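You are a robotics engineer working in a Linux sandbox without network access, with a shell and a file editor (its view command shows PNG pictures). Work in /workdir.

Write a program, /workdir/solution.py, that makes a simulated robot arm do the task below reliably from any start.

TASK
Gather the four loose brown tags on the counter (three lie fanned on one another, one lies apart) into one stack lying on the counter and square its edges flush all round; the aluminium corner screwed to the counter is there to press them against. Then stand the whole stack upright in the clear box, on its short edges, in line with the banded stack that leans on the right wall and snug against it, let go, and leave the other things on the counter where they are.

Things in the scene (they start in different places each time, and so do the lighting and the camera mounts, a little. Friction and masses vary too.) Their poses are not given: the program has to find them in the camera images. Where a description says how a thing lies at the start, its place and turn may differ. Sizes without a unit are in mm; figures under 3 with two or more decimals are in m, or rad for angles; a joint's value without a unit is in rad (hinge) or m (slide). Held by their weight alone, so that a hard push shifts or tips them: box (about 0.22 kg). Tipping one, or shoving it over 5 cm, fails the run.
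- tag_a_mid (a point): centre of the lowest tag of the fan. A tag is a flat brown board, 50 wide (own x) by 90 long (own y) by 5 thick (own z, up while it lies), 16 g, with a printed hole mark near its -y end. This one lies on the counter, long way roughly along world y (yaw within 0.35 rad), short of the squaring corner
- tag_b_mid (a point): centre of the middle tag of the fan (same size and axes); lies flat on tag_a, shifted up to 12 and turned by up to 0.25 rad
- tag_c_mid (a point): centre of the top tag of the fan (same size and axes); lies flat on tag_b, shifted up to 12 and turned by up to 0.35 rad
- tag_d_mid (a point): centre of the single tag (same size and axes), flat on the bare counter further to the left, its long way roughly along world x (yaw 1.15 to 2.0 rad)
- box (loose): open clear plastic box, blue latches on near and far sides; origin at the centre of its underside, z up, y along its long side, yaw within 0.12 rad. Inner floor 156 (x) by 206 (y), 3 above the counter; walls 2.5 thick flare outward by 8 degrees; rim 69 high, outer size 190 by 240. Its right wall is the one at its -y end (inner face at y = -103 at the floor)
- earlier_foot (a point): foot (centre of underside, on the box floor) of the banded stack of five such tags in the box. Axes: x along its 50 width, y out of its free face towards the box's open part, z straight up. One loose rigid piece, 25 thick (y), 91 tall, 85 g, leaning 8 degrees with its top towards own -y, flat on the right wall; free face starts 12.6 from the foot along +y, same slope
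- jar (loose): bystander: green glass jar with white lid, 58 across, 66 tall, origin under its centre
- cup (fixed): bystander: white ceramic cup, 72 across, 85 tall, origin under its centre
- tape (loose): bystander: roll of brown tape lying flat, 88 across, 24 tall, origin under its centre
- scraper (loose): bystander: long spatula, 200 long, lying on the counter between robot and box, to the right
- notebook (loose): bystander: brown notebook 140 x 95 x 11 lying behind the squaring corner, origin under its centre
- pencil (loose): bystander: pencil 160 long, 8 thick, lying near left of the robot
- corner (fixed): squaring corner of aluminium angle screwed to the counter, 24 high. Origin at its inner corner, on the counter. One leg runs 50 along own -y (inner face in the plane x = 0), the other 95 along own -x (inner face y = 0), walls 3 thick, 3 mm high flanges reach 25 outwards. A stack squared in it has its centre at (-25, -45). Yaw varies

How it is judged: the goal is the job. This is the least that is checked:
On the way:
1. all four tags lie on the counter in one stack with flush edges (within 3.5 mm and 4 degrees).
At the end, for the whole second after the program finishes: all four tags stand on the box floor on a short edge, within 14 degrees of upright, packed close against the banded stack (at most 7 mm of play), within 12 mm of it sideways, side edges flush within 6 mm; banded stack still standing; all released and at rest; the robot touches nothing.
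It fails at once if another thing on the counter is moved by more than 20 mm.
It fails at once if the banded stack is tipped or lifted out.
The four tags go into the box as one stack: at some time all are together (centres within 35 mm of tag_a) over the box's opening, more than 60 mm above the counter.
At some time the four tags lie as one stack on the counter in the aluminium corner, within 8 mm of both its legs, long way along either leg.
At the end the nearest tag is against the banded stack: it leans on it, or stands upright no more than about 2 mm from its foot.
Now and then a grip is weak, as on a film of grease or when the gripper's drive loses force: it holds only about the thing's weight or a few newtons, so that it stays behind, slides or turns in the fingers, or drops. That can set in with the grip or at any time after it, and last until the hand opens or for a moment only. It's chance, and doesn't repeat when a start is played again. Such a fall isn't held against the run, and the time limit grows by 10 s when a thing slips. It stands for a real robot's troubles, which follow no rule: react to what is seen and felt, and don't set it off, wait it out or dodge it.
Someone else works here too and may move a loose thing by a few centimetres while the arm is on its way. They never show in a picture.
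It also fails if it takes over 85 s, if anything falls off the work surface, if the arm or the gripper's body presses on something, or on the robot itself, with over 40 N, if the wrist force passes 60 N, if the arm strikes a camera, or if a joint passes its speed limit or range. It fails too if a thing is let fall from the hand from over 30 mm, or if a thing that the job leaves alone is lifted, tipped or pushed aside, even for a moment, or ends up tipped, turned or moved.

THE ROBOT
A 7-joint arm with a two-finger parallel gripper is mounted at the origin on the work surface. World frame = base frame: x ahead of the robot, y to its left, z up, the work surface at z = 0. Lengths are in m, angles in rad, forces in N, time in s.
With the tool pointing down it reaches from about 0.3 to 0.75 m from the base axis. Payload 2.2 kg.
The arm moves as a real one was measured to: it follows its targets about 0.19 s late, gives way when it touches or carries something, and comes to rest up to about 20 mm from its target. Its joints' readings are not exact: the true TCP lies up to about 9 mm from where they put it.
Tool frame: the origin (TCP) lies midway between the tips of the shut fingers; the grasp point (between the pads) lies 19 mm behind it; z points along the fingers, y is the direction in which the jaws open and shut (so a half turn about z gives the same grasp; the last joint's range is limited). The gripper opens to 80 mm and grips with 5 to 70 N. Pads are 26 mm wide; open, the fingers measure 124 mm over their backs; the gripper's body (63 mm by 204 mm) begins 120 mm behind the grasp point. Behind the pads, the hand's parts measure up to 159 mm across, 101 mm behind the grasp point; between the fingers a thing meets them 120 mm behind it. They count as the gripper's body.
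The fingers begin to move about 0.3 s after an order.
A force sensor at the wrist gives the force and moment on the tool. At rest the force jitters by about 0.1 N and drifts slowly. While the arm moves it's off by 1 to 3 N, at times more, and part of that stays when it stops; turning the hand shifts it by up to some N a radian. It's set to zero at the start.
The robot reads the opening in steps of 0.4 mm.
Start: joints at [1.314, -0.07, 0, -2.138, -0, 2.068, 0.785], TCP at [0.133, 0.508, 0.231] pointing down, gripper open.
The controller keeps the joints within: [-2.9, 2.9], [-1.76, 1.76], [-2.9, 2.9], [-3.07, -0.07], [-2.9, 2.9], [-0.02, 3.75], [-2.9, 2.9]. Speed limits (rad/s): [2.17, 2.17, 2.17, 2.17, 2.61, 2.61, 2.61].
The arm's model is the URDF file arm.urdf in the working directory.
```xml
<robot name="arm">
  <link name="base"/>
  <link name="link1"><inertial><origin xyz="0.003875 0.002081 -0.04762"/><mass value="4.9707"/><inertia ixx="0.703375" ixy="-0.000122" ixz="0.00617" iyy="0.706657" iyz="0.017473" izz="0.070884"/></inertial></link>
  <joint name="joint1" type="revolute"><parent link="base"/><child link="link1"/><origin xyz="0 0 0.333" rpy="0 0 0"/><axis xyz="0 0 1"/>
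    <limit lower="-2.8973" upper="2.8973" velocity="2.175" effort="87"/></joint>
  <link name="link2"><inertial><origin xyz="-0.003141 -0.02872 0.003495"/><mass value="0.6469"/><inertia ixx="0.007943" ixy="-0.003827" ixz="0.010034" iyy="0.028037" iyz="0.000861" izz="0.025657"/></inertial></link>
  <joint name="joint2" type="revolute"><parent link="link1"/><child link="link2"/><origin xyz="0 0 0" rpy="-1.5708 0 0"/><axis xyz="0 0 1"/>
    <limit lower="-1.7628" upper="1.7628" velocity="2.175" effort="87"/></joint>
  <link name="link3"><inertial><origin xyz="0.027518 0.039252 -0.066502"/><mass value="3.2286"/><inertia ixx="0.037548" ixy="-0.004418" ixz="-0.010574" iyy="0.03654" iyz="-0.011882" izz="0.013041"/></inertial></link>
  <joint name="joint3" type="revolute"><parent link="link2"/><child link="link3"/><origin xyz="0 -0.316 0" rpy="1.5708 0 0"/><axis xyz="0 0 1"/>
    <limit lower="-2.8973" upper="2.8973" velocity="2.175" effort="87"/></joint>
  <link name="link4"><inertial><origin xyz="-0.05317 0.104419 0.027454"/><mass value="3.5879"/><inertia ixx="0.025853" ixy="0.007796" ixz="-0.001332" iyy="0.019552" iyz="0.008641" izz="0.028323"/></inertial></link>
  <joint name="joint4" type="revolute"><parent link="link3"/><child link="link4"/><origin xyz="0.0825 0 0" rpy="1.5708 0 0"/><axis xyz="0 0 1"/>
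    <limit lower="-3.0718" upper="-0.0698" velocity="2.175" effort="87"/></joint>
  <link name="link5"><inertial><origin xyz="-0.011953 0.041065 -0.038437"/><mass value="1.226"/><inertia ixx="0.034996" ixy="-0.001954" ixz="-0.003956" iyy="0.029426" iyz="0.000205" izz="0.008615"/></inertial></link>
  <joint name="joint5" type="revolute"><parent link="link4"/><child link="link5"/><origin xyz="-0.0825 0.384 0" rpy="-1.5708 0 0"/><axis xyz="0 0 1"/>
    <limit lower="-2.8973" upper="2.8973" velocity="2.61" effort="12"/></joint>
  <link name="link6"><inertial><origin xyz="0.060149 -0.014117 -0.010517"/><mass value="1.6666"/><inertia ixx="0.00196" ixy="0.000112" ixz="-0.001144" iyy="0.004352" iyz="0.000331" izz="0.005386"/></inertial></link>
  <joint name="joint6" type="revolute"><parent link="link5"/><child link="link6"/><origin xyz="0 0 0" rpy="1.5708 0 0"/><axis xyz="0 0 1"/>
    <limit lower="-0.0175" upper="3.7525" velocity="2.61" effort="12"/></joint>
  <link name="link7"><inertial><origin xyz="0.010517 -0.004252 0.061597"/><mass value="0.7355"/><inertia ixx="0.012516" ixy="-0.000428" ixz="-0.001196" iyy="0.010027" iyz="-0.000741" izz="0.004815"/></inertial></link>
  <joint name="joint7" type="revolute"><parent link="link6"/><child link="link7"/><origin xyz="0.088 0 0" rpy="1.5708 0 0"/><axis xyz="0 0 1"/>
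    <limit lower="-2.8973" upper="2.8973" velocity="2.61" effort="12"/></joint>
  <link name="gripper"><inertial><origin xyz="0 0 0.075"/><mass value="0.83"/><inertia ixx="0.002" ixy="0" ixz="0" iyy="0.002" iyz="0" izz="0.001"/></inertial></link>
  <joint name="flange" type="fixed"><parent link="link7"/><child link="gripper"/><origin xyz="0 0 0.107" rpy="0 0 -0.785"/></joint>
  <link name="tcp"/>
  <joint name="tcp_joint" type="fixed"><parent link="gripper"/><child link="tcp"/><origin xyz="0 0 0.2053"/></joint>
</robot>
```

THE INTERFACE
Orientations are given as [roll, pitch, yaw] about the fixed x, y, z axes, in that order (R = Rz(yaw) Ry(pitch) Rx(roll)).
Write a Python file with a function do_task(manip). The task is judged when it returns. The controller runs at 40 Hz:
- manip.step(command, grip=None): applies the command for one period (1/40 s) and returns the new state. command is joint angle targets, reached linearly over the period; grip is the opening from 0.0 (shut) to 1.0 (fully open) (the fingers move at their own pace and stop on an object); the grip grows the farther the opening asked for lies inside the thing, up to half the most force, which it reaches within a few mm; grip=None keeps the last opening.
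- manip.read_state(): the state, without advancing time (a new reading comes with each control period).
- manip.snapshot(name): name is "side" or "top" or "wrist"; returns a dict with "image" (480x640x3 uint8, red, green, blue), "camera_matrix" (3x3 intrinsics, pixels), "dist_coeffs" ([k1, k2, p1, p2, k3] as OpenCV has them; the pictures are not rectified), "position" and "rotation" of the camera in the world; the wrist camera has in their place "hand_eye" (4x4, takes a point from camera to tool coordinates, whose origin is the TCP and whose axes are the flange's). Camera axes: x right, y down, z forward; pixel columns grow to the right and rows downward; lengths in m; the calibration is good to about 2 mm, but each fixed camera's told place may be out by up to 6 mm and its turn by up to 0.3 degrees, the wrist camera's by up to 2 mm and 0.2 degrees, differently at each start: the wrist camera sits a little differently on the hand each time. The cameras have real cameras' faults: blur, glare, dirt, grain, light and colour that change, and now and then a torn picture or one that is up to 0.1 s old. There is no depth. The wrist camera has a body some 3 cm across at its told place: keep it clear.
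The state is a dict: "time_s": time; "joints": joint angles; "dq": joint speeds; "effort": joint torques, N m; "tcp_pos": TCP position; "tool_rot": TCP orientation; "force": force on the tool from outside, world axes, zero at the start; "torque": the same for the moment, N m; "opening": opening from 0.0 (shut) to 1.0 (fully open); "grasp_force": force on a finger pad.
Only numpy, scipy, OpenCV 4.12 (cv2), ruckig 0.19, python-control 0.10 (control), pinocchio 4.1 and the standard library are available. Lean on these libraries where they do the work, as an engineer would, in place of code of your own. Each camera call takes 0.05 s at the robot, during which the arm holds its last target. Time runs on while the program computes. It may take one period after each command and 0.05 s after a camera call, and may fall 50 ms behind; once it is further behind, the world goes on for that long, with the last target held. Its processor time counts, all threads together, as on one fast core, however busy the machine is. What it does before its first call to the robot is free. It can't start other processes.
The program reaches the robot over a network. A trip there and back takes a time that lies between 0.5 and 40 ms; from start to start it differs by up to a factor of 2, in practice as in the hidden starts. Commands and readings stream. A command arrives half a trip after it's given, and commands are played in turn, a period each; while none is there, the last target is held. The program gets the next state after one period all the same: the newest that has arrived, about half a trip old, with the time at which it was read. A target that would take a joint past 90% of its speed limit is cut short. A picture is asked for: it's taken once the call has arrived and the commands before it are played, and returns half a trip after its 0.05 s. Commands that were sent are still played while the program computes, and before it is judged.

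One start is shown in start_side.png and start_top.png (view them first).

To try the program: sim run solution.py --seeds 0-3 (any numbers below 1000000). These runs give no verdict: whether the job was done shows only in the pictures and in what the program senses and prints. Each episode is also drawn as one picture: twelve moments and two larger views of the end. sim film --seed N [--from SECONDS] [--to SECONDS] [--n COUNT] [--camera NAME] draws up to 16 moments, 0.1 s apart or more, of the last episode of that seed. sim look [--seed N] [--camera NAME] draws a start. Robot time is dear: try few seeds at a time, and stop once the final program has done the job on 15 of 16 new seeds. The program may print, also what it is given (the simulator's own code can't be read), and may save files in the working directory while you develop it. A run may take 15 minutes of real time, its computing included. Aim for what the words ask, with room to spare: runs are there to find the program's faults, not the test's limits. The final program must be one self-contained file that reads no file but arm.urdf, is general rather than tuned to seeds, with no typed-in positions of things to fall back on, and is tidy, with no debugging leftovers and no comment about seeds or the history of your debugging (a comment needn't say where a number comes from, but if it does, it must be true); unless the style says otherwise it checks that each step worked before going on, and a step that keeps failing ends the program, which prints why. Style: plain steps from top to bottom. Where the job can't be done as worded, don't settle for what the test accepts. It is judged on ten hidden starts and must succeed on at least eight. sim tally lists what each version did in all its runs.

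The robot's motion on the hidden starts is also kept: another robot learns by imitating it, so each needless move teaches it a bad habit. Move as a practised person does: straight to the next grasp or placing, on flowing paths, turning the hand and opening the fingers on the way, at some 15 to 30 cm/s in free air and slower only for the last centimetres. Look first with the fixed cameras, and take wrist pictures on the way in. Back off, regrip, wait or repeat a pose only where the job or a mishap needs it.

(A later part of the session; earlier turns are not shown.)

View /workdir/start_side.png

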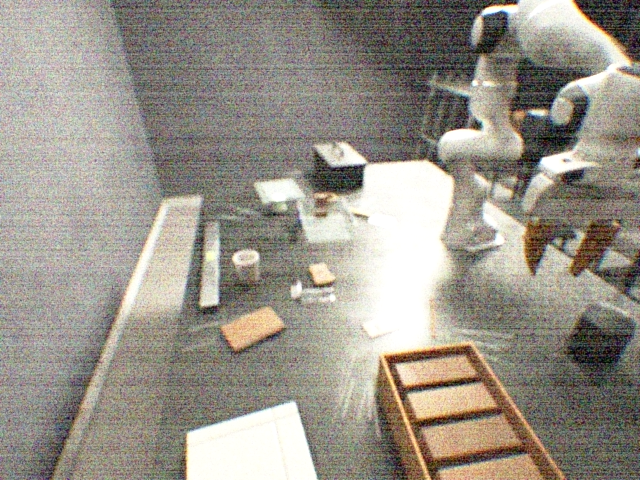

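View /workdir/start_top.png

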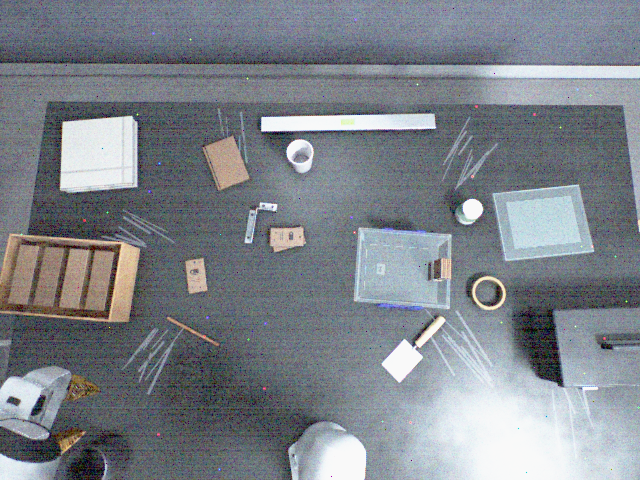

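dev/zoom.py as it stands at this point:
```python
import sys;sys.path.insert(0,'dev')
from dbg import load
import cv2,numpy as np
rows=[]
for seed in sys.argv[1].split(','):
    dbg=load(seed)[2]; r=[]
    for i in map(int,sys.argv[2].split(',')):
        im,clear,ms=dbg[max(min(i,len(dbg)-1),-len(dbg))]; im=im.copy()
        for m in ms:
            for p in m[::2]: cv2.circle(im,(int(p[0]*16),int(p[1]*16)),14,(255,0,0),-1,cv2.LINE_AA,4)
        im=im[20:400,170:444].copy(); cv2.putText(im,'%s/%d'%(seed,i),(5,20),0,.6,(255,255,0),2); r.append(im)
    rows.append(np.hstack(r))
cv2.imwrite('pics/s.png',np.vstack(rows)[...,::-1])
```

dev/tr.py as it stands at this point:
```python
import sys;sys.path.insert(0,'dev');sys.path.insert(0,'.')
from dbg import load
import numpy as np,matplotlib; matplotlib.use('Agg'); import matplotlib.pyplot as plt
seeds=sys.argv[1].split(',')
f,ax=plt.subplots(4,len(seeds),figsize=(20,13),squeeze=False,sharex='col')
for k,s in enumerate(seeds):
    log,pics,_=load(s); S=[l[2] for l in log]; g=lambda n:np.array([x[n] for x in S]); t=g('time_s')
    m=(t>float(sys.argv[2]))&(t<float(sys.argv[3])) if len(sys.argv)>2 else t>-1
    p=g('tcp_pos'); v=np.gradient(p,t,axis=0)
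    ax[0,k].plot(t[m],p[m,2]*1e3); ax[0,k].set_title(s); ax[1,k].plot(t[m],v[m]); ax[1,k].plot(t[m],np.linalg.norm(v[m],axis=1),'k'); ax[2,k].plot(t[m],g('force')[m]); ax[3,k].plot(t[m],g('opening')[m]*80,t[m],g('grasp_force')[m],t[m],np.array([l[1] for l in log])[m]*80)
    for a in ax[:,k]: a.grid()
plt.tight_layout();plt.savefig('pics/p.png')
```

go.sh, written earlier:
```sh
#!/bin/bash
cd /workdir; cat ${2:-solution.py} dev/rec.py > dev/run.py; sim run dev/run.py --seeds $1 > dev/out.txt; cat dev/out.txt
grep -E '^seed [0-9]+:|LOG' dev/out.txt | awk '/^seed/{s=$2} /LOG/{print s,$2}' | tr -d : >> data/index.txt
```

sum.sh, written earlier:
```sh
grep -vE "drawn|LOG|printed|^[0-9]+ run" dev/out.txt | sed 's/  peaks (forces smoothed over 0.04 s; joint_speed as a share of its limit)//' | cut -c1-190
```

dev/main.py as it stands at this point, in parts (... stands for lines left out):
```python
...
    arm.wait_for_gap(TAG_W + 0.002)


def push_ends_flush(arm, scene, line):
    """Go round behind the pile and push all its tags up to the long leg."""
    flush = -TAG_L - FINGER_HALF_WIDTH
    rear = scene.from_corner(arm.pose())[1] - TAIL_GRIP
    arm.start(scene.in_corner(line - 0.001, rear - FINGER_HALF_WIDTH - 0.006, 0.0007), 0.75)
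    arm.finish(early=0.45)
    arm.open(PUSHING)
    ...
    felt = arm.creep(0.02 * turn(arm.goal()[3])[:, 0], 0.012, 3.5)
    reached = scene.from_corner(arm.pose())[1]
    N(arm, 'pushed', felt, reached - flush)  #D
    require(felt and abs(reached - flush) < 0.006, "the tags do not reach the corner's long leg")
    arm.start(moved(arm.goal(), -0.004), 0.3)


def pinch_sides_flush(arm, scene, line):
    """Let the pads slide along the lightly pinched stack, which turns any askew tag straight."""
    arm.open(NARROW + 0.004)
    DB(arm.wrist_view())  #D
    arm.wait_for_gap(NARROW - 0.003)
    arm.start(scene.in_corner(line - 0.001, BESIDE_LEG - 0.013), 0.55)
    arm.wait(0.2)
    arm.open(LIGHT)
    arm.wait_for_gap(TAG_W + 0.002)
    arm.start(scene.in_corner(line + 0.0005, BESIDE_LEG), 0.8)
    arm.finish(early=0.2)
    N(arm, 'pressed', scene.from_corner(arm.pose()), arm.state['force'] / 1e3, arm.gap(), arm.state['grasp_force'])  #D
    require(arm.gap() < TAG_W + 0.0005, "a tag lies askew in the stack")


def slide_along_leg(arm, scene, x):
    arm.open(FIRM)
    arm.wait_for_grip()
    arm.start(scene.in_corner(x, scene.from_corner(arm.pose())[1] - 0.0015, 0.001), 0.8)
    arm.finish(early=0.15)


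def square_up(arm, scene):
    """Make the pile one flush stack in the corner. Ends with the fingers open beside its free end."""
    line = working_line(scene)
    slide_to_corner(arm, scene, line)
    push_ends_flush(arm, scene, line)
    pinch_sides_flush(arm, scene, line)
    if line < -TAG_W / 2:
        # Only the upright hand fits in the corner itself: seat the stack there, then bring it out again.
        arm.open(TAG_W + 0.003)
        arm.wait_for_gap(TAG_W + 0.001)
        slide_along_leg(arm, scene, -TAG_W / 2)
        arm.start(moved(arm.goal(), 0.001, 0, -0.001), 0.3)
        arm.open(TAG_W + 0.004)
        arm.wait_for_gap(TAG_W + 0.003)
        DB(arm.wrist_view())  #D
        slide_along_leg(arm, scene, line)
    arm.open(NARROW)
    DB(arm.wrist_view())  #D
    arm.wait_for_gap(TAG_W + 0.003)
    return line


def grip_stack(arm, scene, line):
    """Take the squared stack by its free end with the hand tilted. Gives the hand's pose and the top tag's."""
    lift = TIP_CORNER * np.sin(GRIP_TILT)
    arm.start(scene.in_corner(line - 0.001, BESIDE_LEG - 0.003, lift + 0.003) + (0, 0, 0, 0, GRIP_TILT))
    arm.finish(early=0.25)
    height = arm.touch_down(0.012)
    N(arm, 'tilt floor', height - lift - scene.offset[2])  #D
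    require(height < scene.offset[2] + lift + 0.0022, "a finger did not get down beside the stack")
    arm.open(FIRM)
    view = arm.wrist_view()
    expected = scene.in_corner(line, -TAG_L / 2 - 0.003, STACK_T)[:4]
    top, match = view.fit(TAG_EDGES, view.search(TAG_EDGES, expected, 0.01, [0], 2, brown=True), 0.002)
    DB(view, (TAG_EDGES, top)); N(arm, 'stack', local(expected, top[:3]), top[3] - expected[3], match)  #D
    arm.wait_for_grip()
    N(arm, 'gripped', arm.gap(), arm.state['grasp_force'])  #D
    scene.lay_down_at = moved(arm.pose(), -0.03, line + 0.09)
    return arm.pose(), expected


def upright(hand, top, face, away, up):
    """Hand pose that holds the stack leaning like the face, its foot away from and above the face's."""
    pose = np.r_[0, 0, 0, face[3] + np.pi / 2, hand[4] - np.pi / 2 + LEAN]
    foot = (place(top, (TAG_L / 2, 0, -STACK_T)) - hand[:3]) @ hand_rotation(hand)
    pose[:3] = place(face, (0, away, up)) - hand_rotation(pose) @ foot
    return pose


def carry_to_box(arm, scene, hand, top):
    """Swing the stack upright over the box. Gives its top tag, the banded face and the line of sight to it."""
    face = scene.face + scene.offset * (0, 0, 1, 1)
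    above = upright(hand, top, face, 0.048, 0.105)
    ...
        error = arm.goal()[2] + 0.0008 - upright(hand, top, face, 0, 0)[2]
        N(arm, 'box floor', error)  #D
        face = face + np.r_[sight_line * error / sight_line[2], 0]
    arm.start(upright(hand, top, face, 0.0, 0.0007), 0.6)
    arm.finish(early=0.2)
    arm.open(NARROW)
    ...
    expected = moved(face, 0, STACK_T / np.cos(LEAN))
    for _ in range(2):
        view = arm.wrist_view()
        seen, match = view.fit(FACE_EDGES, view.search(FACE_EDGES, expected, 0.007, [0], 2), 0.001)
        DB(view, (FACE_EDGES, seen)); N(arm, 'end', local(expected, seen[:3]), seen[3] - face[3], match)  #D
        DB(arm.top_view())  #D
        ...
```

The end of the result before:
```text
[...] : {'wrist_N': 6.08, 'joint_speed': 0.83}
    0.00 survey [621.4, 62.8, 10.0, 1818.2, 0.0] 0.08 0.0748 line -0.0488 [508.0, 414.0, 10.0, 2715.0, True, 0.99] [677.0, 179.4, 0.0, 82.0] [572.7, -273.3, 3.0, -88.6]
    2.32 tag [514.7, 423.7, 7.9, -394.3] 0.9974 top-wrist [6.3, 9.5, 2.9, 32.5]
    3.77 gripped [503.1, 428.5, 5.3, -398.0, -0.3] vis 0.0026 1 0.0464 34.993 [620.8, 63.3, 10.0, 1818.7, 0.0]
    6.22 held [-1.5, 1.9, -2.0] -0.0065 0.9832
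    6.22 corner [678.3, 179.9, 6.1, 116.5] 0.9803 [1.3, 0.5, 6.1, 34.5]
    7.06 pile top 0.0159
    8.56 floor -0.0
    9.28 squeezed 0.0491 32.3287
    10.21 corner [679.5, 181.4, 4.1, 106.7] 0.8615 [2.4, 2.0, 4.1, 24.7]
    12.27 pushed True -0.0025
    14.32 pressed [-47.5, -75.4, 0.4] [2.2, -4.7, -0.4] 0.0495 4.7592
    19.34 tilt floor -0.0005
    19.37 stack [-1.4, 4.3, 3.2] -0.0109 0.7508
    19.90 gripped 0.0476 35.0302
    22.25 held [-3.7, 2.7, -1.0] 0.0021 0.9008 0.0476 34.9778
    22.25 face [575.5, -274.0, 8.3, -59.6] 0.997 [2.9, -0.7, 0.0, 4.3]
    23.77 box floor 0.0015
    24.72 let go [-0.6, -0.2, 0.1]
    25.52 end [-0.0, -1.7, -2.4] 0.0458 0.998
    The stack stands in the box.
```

```bash
cd /workdir; python3 dev/zoom.py 6,17,26,10 4,5,-7,-6,-5,-4,-2; python3 dev/tr.py 17,26,10 11 20
```

View /workdir/pics/s.png

View /workdir/pics/p.png

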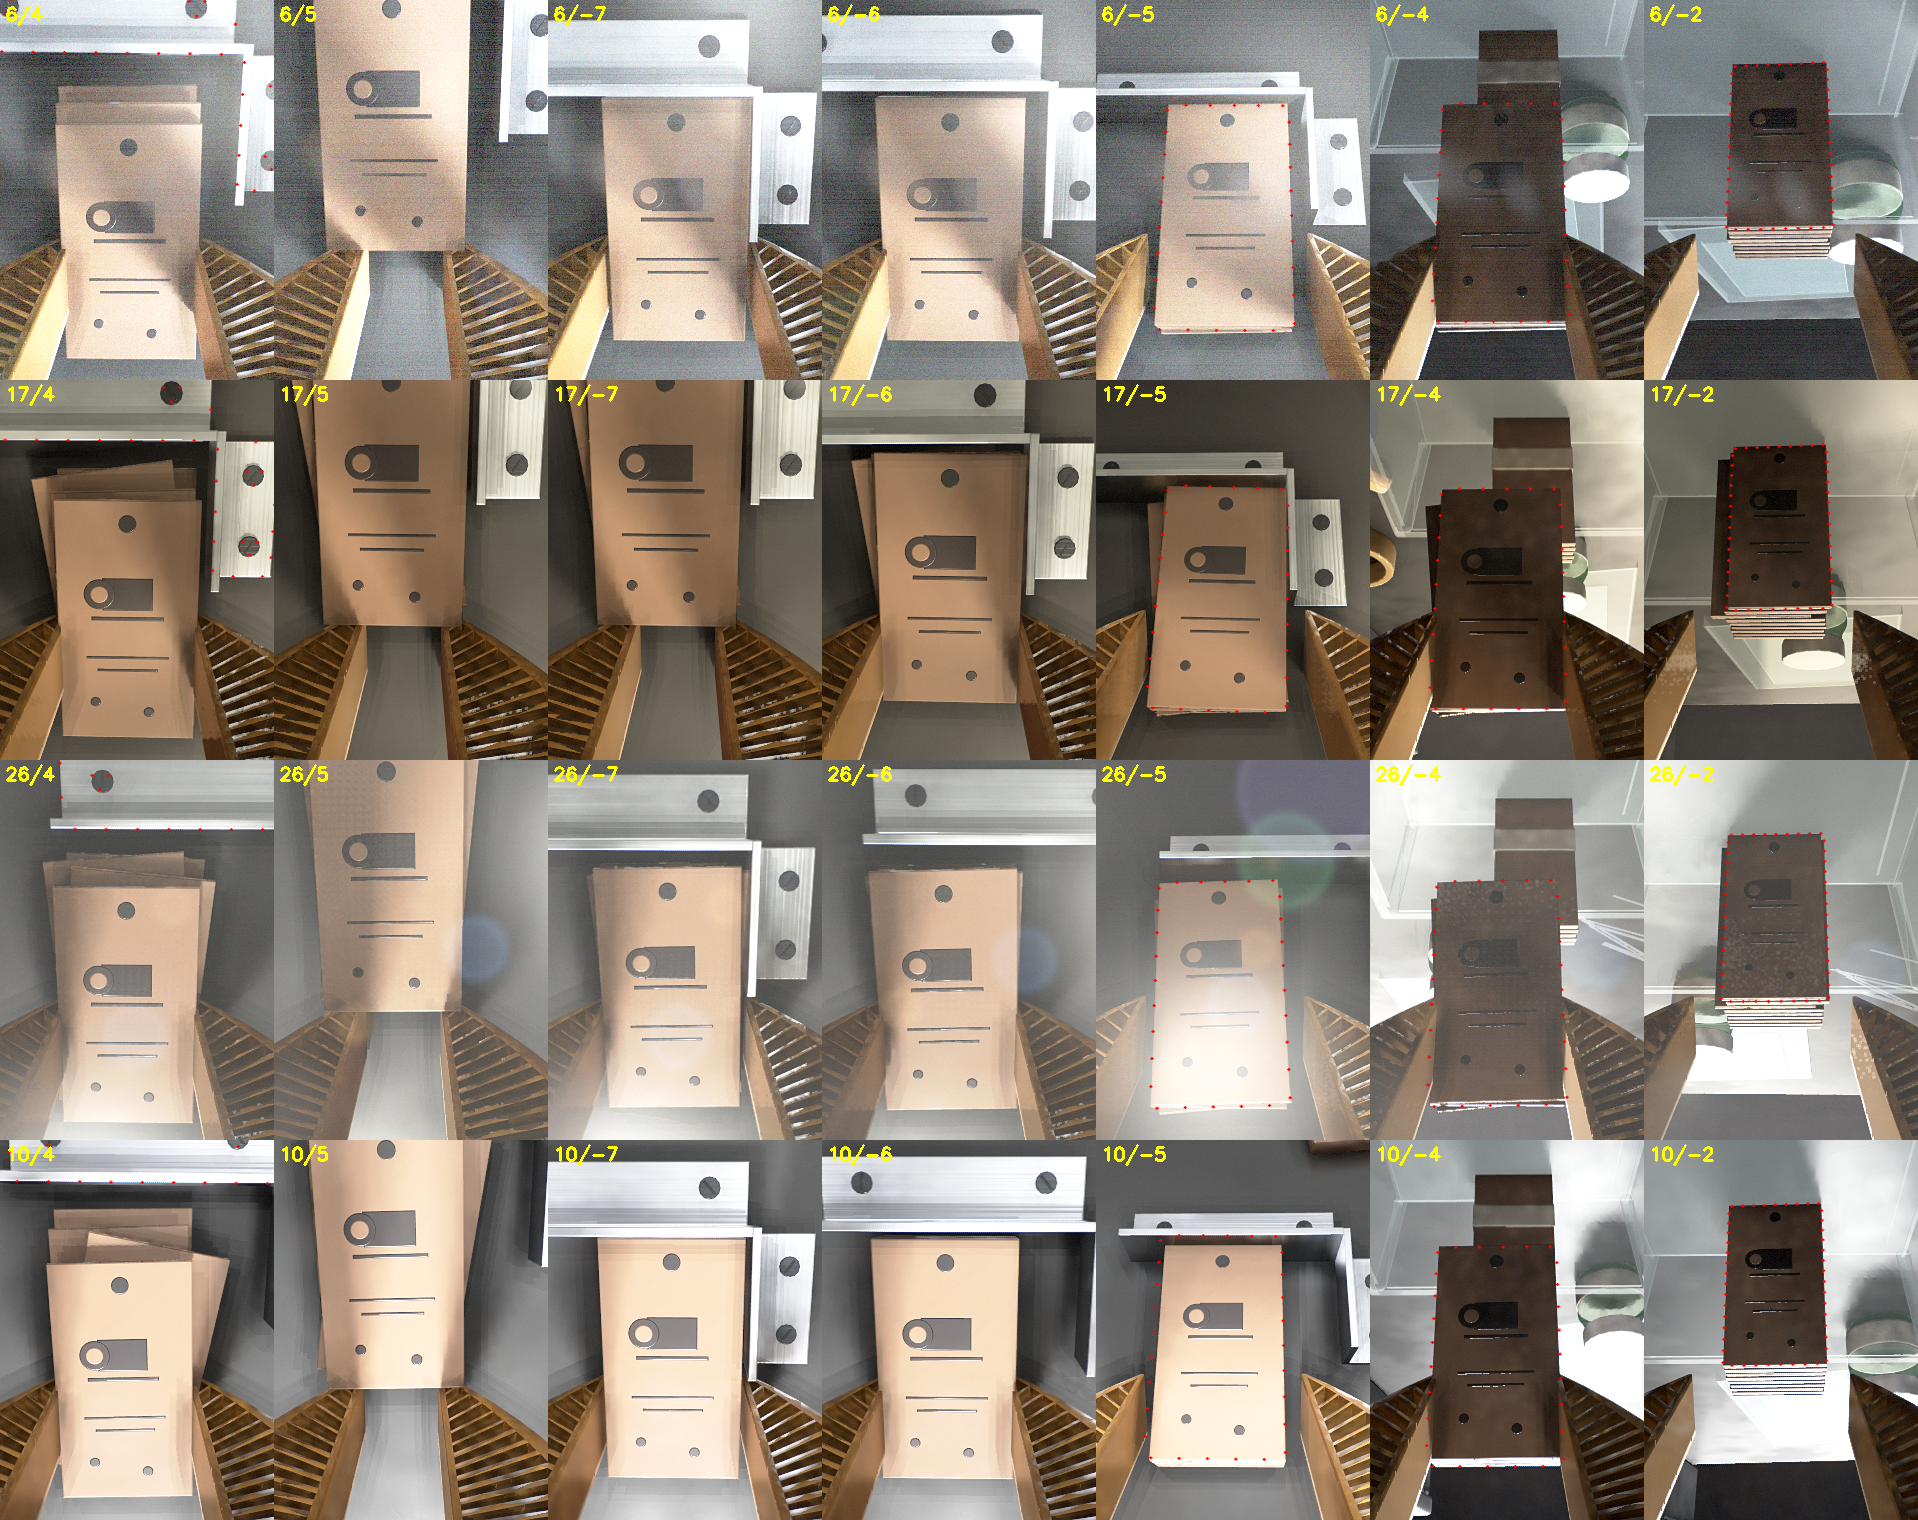

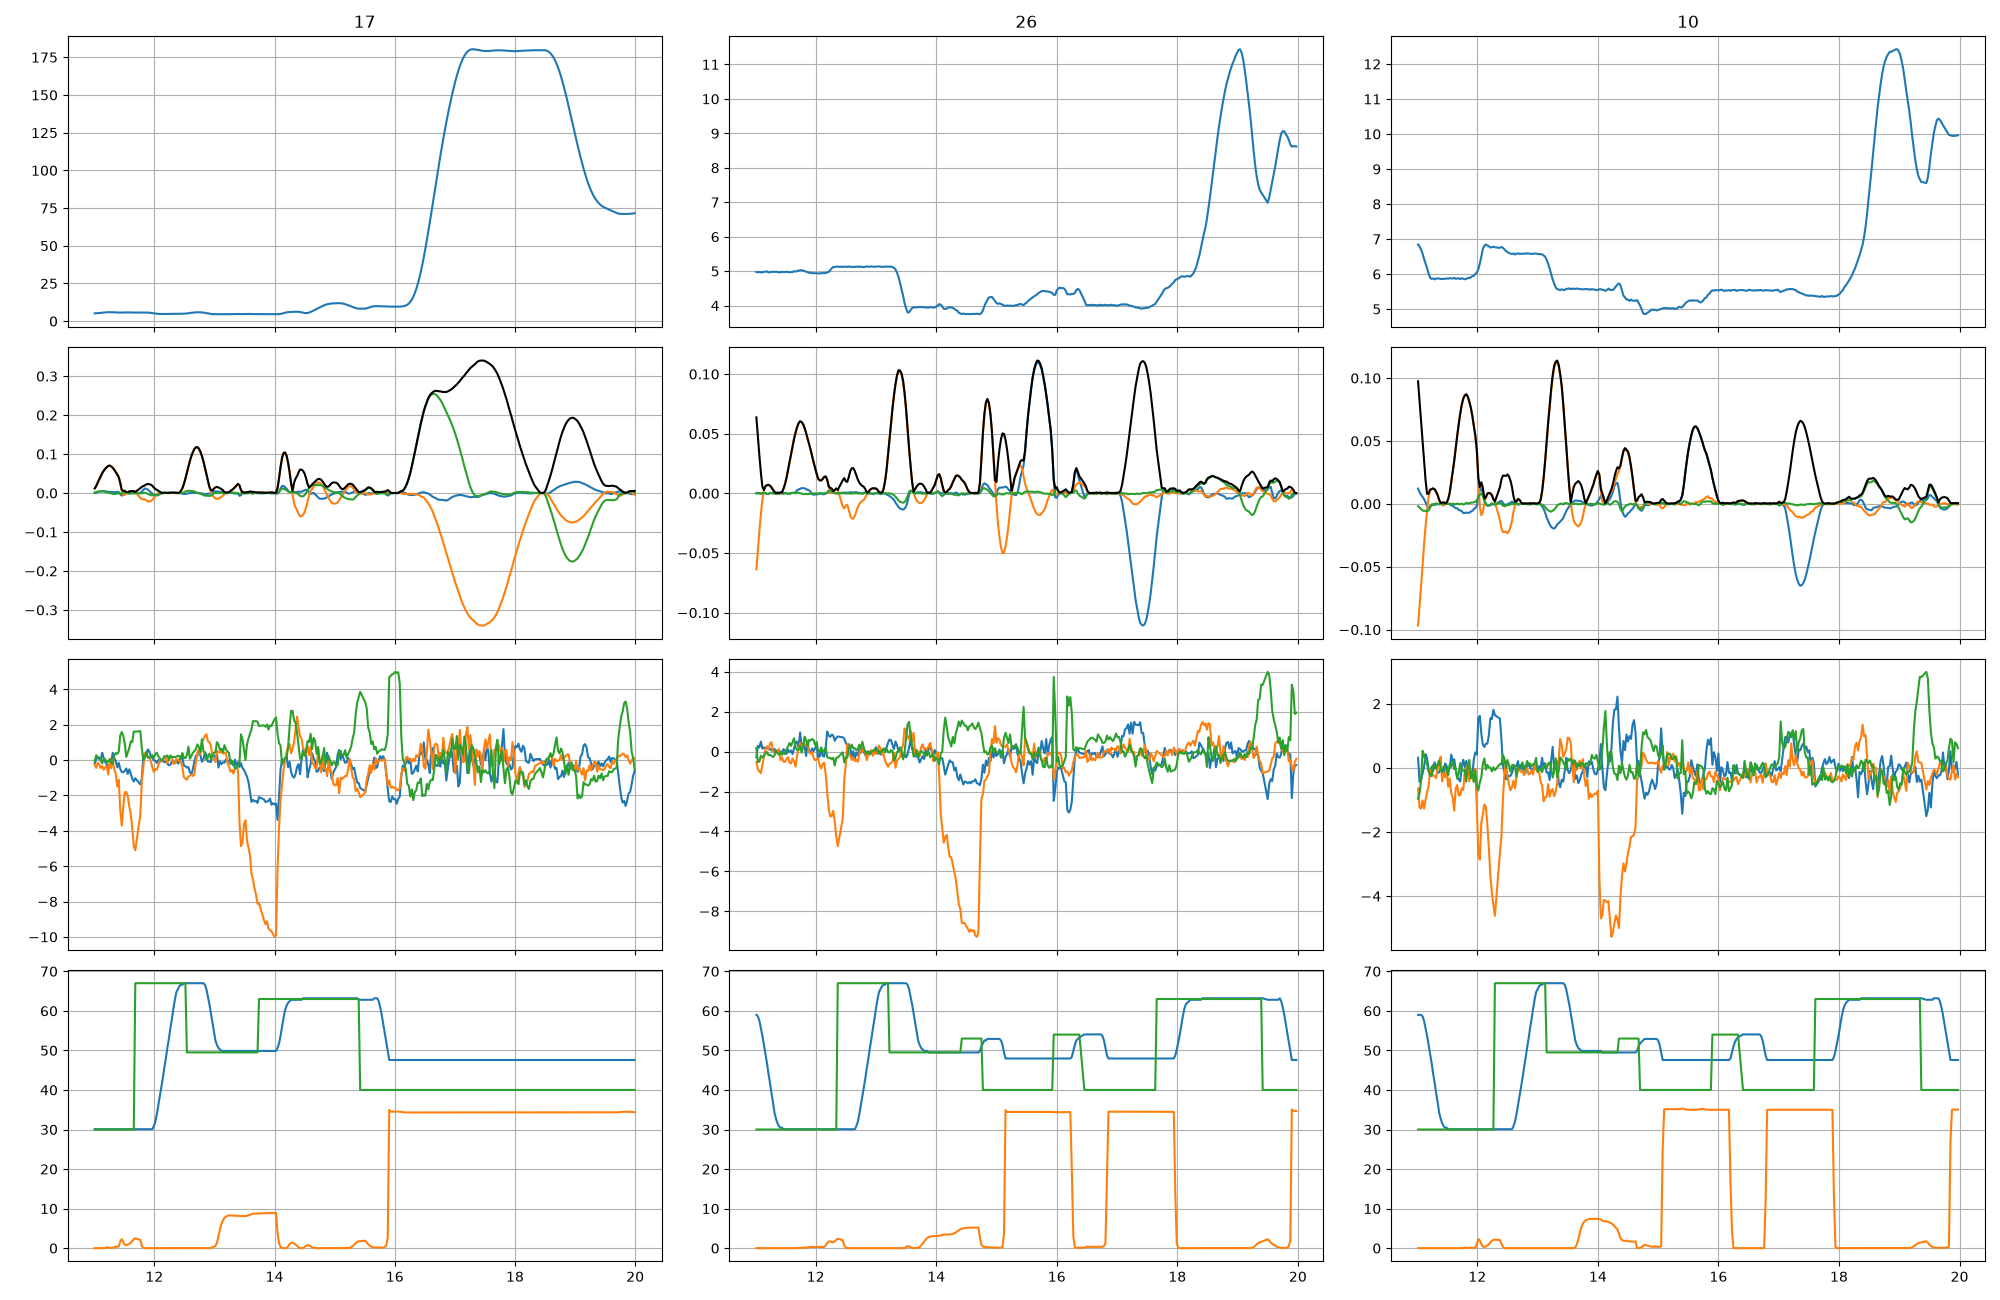

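```bash
cd /workdir; python3 - <<'E'
exec(open('dev/ed.py').read())
between("def pinch_sides_flush(","def grip_stack(",'''def pinch_sides_flush(arm, scene, line):
    """Pinch the stack lightly and press it on the long leg. True if no tag was far askew.

    An askew tag wedges between the pads and raises their force. Rubbing the stack
    to and fro on the leg twists it free.
    """
    arm.open(NARROW + 0.004)
    DB(arm.wrist_view())  #D
    arm.wait_for_gap(NARROW - 0.003)
    arm.start(scene.in_corner(line - 0.001, BESIDE_LEG - 0.013), 0.55)
    arm.wait(0.2)
    arm.open(LIGHT)
    arm.wait_for_gap(TAG_W + 0.002)
    arm.start(scene.in_corner(line, BESIDE_LEG), 0.6)
    arm.wait(0.25)
    far_askew = arm.state["grasp_force"] > 6.5
    N(arm, 'pinch', arm.gap(), arm.state['grasp_force'])  #D
    arm.finish(early=-0.05)
    for rubs in range(4):
        N(arm, 'pressed', scene.from_corner(arm.pose()), arm.state['force'] / 1e3, arm.gap(), arm.state['grasp_force'])  #D
        if arm.state["grasp_force"] < 3.3 and arm.gap() < TAG_W - 0.0003:
            break
        if rubs == 3:
            far_askew = True
            break
        for x, duration in ((line - 0.015, 0.6), (line + 0.002, 0.65)):
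            arm.start(scene.in_corner(x, BESIDE_LEG), duration)
            arm.finish(early=0.15)
        arm.wait(0.1)
    arm.start(scene.in_corner(line, scene.from_corner(arm.pose())[1] + 0.001), 0.3)
    return not far_askew


def seat_in_corner(arm, scene, line):
    """Slide a stack squared further along the long leg into the corner, let go, and bring it out again."""
    arm.open(FIRM)
    arm.wait_for_grip()
    y = scene.from_corner(arm.pose())[1]
    arm.start(scene.in_corner(-TAG_W / 2, y - 0.0015, 0.001), 0.8)
    arm.finish(early=0.3)
    arm.start(scene.in_corner(-TAG_W / 2, y + 0.001), 0.4)
    arm.open(TAG_W + 0.004)
    arm.wait_for_gap(TAG_W + 0.003)
    DB(arm.wrist_view())  #D
    arm.open(FIRM)
    arm.wait_for_grip()
    arm.start(scene.in_corner(line - 0.001, y - 0.001, 0.001), 0.8)
    arm.finish(early=0.25)


def square_up(arm, scene):
    """Make the pile one flush stack in the corner. Ends with the fingers open beside its free end."""
    line = working_line(scene)
    slide_to_corner(arm, scene, line)
    rear = scene.from_corner(arm.pose())[1] - TAIL_GRIP
    for _ in range(3):
        push_ends_flush(arm, scene, line, rear)
        if pinch_sides_flush(arm, scene, line):
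            break
        arm.open(NARROW - 0.004)
        arm.wait_for_gap(TAG_W + 0.002)
        rear = -TAG_L - 0.006
    else:
        raise Mishap("a tag stays askew in the stack")
    if line < -TAG_W / 2:
        seat_in_corner(arm, scene, line)
    arm.open(NARROW)
    DB(arm.wrist_view())  #D
    arm.wait_for_gap(TAG_W + 0.003)
    return line


''')
rep("def push_ends_flush(arm, scene, line):","def push_ends_flush(arm, scene, line, rear):")
rep("    rear = scene.from_corner(arm.pose())[1] - TAIL_GRIP\n    arm.start(scene.in_corner(line - 0.001, rear","    arm.start(scene.in_corner(line - 0.001, rear")
rep("abs(reached - flush) < 0.006","-0.012 < reached - flush < 0.006")
rep("expected, 0.007, [0], 2), 0.001)","expected, 0.007, [0], 2))")
rep("arm.start(upright(hand, top, face, 0.0, 0.0007), 0.6)","arm.start(upright(hand, top, face, -0.0003, 0.0007), 0.6)")
save()
E
dev/go.sh 17,26,10,18 dev/main.py >/dev/null; bash dev/sum.sh | grep -vE " (tag|corner|gripped|pile top|floor|let go) "; python3 dev/zoom.py 17,26,10,18 4,5,6,-6,-5,-4,-2; python3 dev/tr.py 17,26,10 11 22
```

View /workdir/pics/s.png

View /workdir/pics/p.png

```text
seed 17: ran (30.02 s, 0.07 s of it while the program computed)
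: {'wrist_N': 10.98, 'joint_speed': 0.81}
    0.00 survey [517.3, 126.5, 10.0, 1546.3, 0.0] 0.0772 0.0707 line -0.025 [500.0, 401.0, 10.0, 3061.0, True, 0.99] [596.4, 235.9, 0.0, -53.9] [567.6, -252.3, 3.0, -32.2]
    5.88 held [-1.4, 0.6, 0.7] 0.0036 0.9883
    8.71 squeezed 0.0483 33.5731
    11.65 pushed True -0.0039
    13.28 pinch 0.0499 7.7655
    13.76 pressed [-26.8, -76.5, -0.1] [-3.5, -9.9, 2.2] 0.0495 7.5495
    14.96 pressed [-24.5, -68.7, -0.2] [-4.5, -1.8, 4.0] 0.0495 3.4192
    16.16 pressed [-24.4, -68.1, -0.1] [-1.8, -1.7, 0.8] 0.0495 2.3452
    18.51 pushed True 0.0002
    20.14 pinch 0.0495 1.7952
    20.62 pressed [-24.9, -67.6, 0.2] [0.3, -2.6, 0.2] 0.0495 1.7209
    22.45 stack [-3.5, 1.7, 3.2] -0.0235 0.8298
    25.36 held [-1.3, 1.4, -1.2] 0.0037 0.9451 0.0476 34.9921
    25.36 face [582.2, -256.7, 7.7, -1.6] 0.9867 [14.6, -4.4, 0.0, 11.2]
    28.60 end [0.6, 0.4, 0.0] 0.028 0.9716
    The stack stands in the box.
seed 26: ran (35.37 s, 0.08 s of it while the program computed)
: {'wrist_N': 12.01, 'joint_speed': 0.78}
    0.00 survey [457.2, 32.6, 10.0, 1512.0, 0.0] 0.0732 0.0673 line -0.068 [599.0, 350.0, 10.0, 3020.0, True, 0.99] [531.3, 130.1, -0.0, -1.3] [630.3, -208.1, 3.0, 46.4]
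    6.43 held [-1.2, 1.0, -0.2] -0.0045 0.9656
    9.25 squeezed 0.0483 34.1174
    12.36 pushed True 0.0001
    13.99 pinch 0.0495 2.9214
    14.47 pressed [-69.3, -74.0, -0.3] [-1.0, -8.7, 0.6] 0.0495 4.9833
    15.67 pressed [-72.6, -69.7, -0.5] [-7.9, -4.8, 7.9] 0.0495 6.0599
    16.87 pressed [-73.2, -68.6, -0.4] [-5.1, -2.9, 4.1] 0.0495 4.4457
    18.07 pressed [-68.8, -68.2, -0.6] [-6.5, -2.6, 7.0] 0.0495 5.0719
    20.52 pushed True 0.0021
    22.15 pinch 0.0495 1.7878
    22.62 pressed [-69.2, -69.2, -0.2] [-0.8, -3.8, -0.3] 0.0495 2.4
    27.92 stack [-6.2, 4.4, -0.6] 0.0007 0.9205
    30.80 held [-5.1, 2.7, -1.2] -0.0005 0.7742 0.0476 34.7741
    30.80 face [647.5, -211.7, 7.1, 79.1] 0.9831 [17.2, -3.6, 0.0, 3.5]
    33.94 end [-0.2, 1.5, -0.0] 0.0276 0.9583
    The stack stands in the box.
seed 10: ran (31.82 s, 0.07 s of it while the program computed)
: {'wrist_N': 6.12, 'joint_speed': 0.83}
    0.00 survey [621.4, 62.8, 10.0, 1818.2, 0.0] 0.08 0.0748 line -0.0488 [508.0, 414.0, 10.0, 2715.0, True, 0.99] [677.0, 179.4, 0.0, 82.0] [572.7, -273.3, 3.0, -88.6]
    6.22 held [-1.4, 1.9, -1.9] -0.0065 0.9841
    9.28 squeezed 0.0491 32.5782
    12.26 pushed True -0.0023
    13.89 pinch 0.0495 6.9907
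    14.37 pressed [-48.3, -71.0, 0.1] [-0.3, -2.8, 0.1] 0.0495 1.8172
    16.92 pushed True 0.0028
    18.55 pinch 0.0495 1.5542
    19.02 pressed [-48.7, -68.0, 0.0] [0.4, -2.3, -0.2] 0.0495 1.6625
    24.37 stack [-0.7, 5.0, 1.8] -0.0096 0.7349
    27.26 held [-3.0, 2.6, -1.4] 0.0102 0.857 0.0476 34.934
    27.26 face [575.5, -273.9, 8.3, -48.8] 0.9969 [2.8, -0.6, 0.0, 15.6]
    30.40 end [-0.5, 0.7, -0.0] 0.0783 0.9763
    The stack stands in the box.
seed 18: ran (28.19 s, 0.08 s of it while the program computed)
: {'wrist_N': 7.93, 'joint_speed': 0.81}; upsets: ['tag_d was moved 35 mm at 1.3 s']
    0.00 survey [530.9, 24.0, 10.0, 1819.2, 0.0] 0.0752 0.0738 line -0.0638 [385.0, 313.0, 10.0, -3015.0, True, 1.0] [599.8, 118.9, 0.0, -41.5] [568.2, -312.8, 3.0, -100.9]
    6.50 held [-0.5, 0.3, 1.4] 0.0037 0.9688
    9.12 squeezed 0.0483 34.0674
    12.16 pushed True -0.0007
    13.79 pinch 0.0495 4.2056
    14.27 pressed [-66.3, -73.9, -0.3] [-2.1, -7.7, 0.9] 0.0495 4.5748
    15.47 pressed [-63.0, -67.9, -0.4] [-1.9, -1.7, 1.8] 0.0495 2.2614
    20.76 stack [-5.9, 3.9, 0.2] -0.0019 0.9021
    23.64 held [-5.6, 0.6, 1.8] 0.0199 0.8641 0.0476 34.804
    23.64 face [575.4, -318.7, 7.6, -74.5] 0.9455 [7.1, -5.9, 0.0, 3.6]
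    26.77 end [-0.3, -0.1, -0.0] 0.0503 0.9753
    The stack stands in the box.
```

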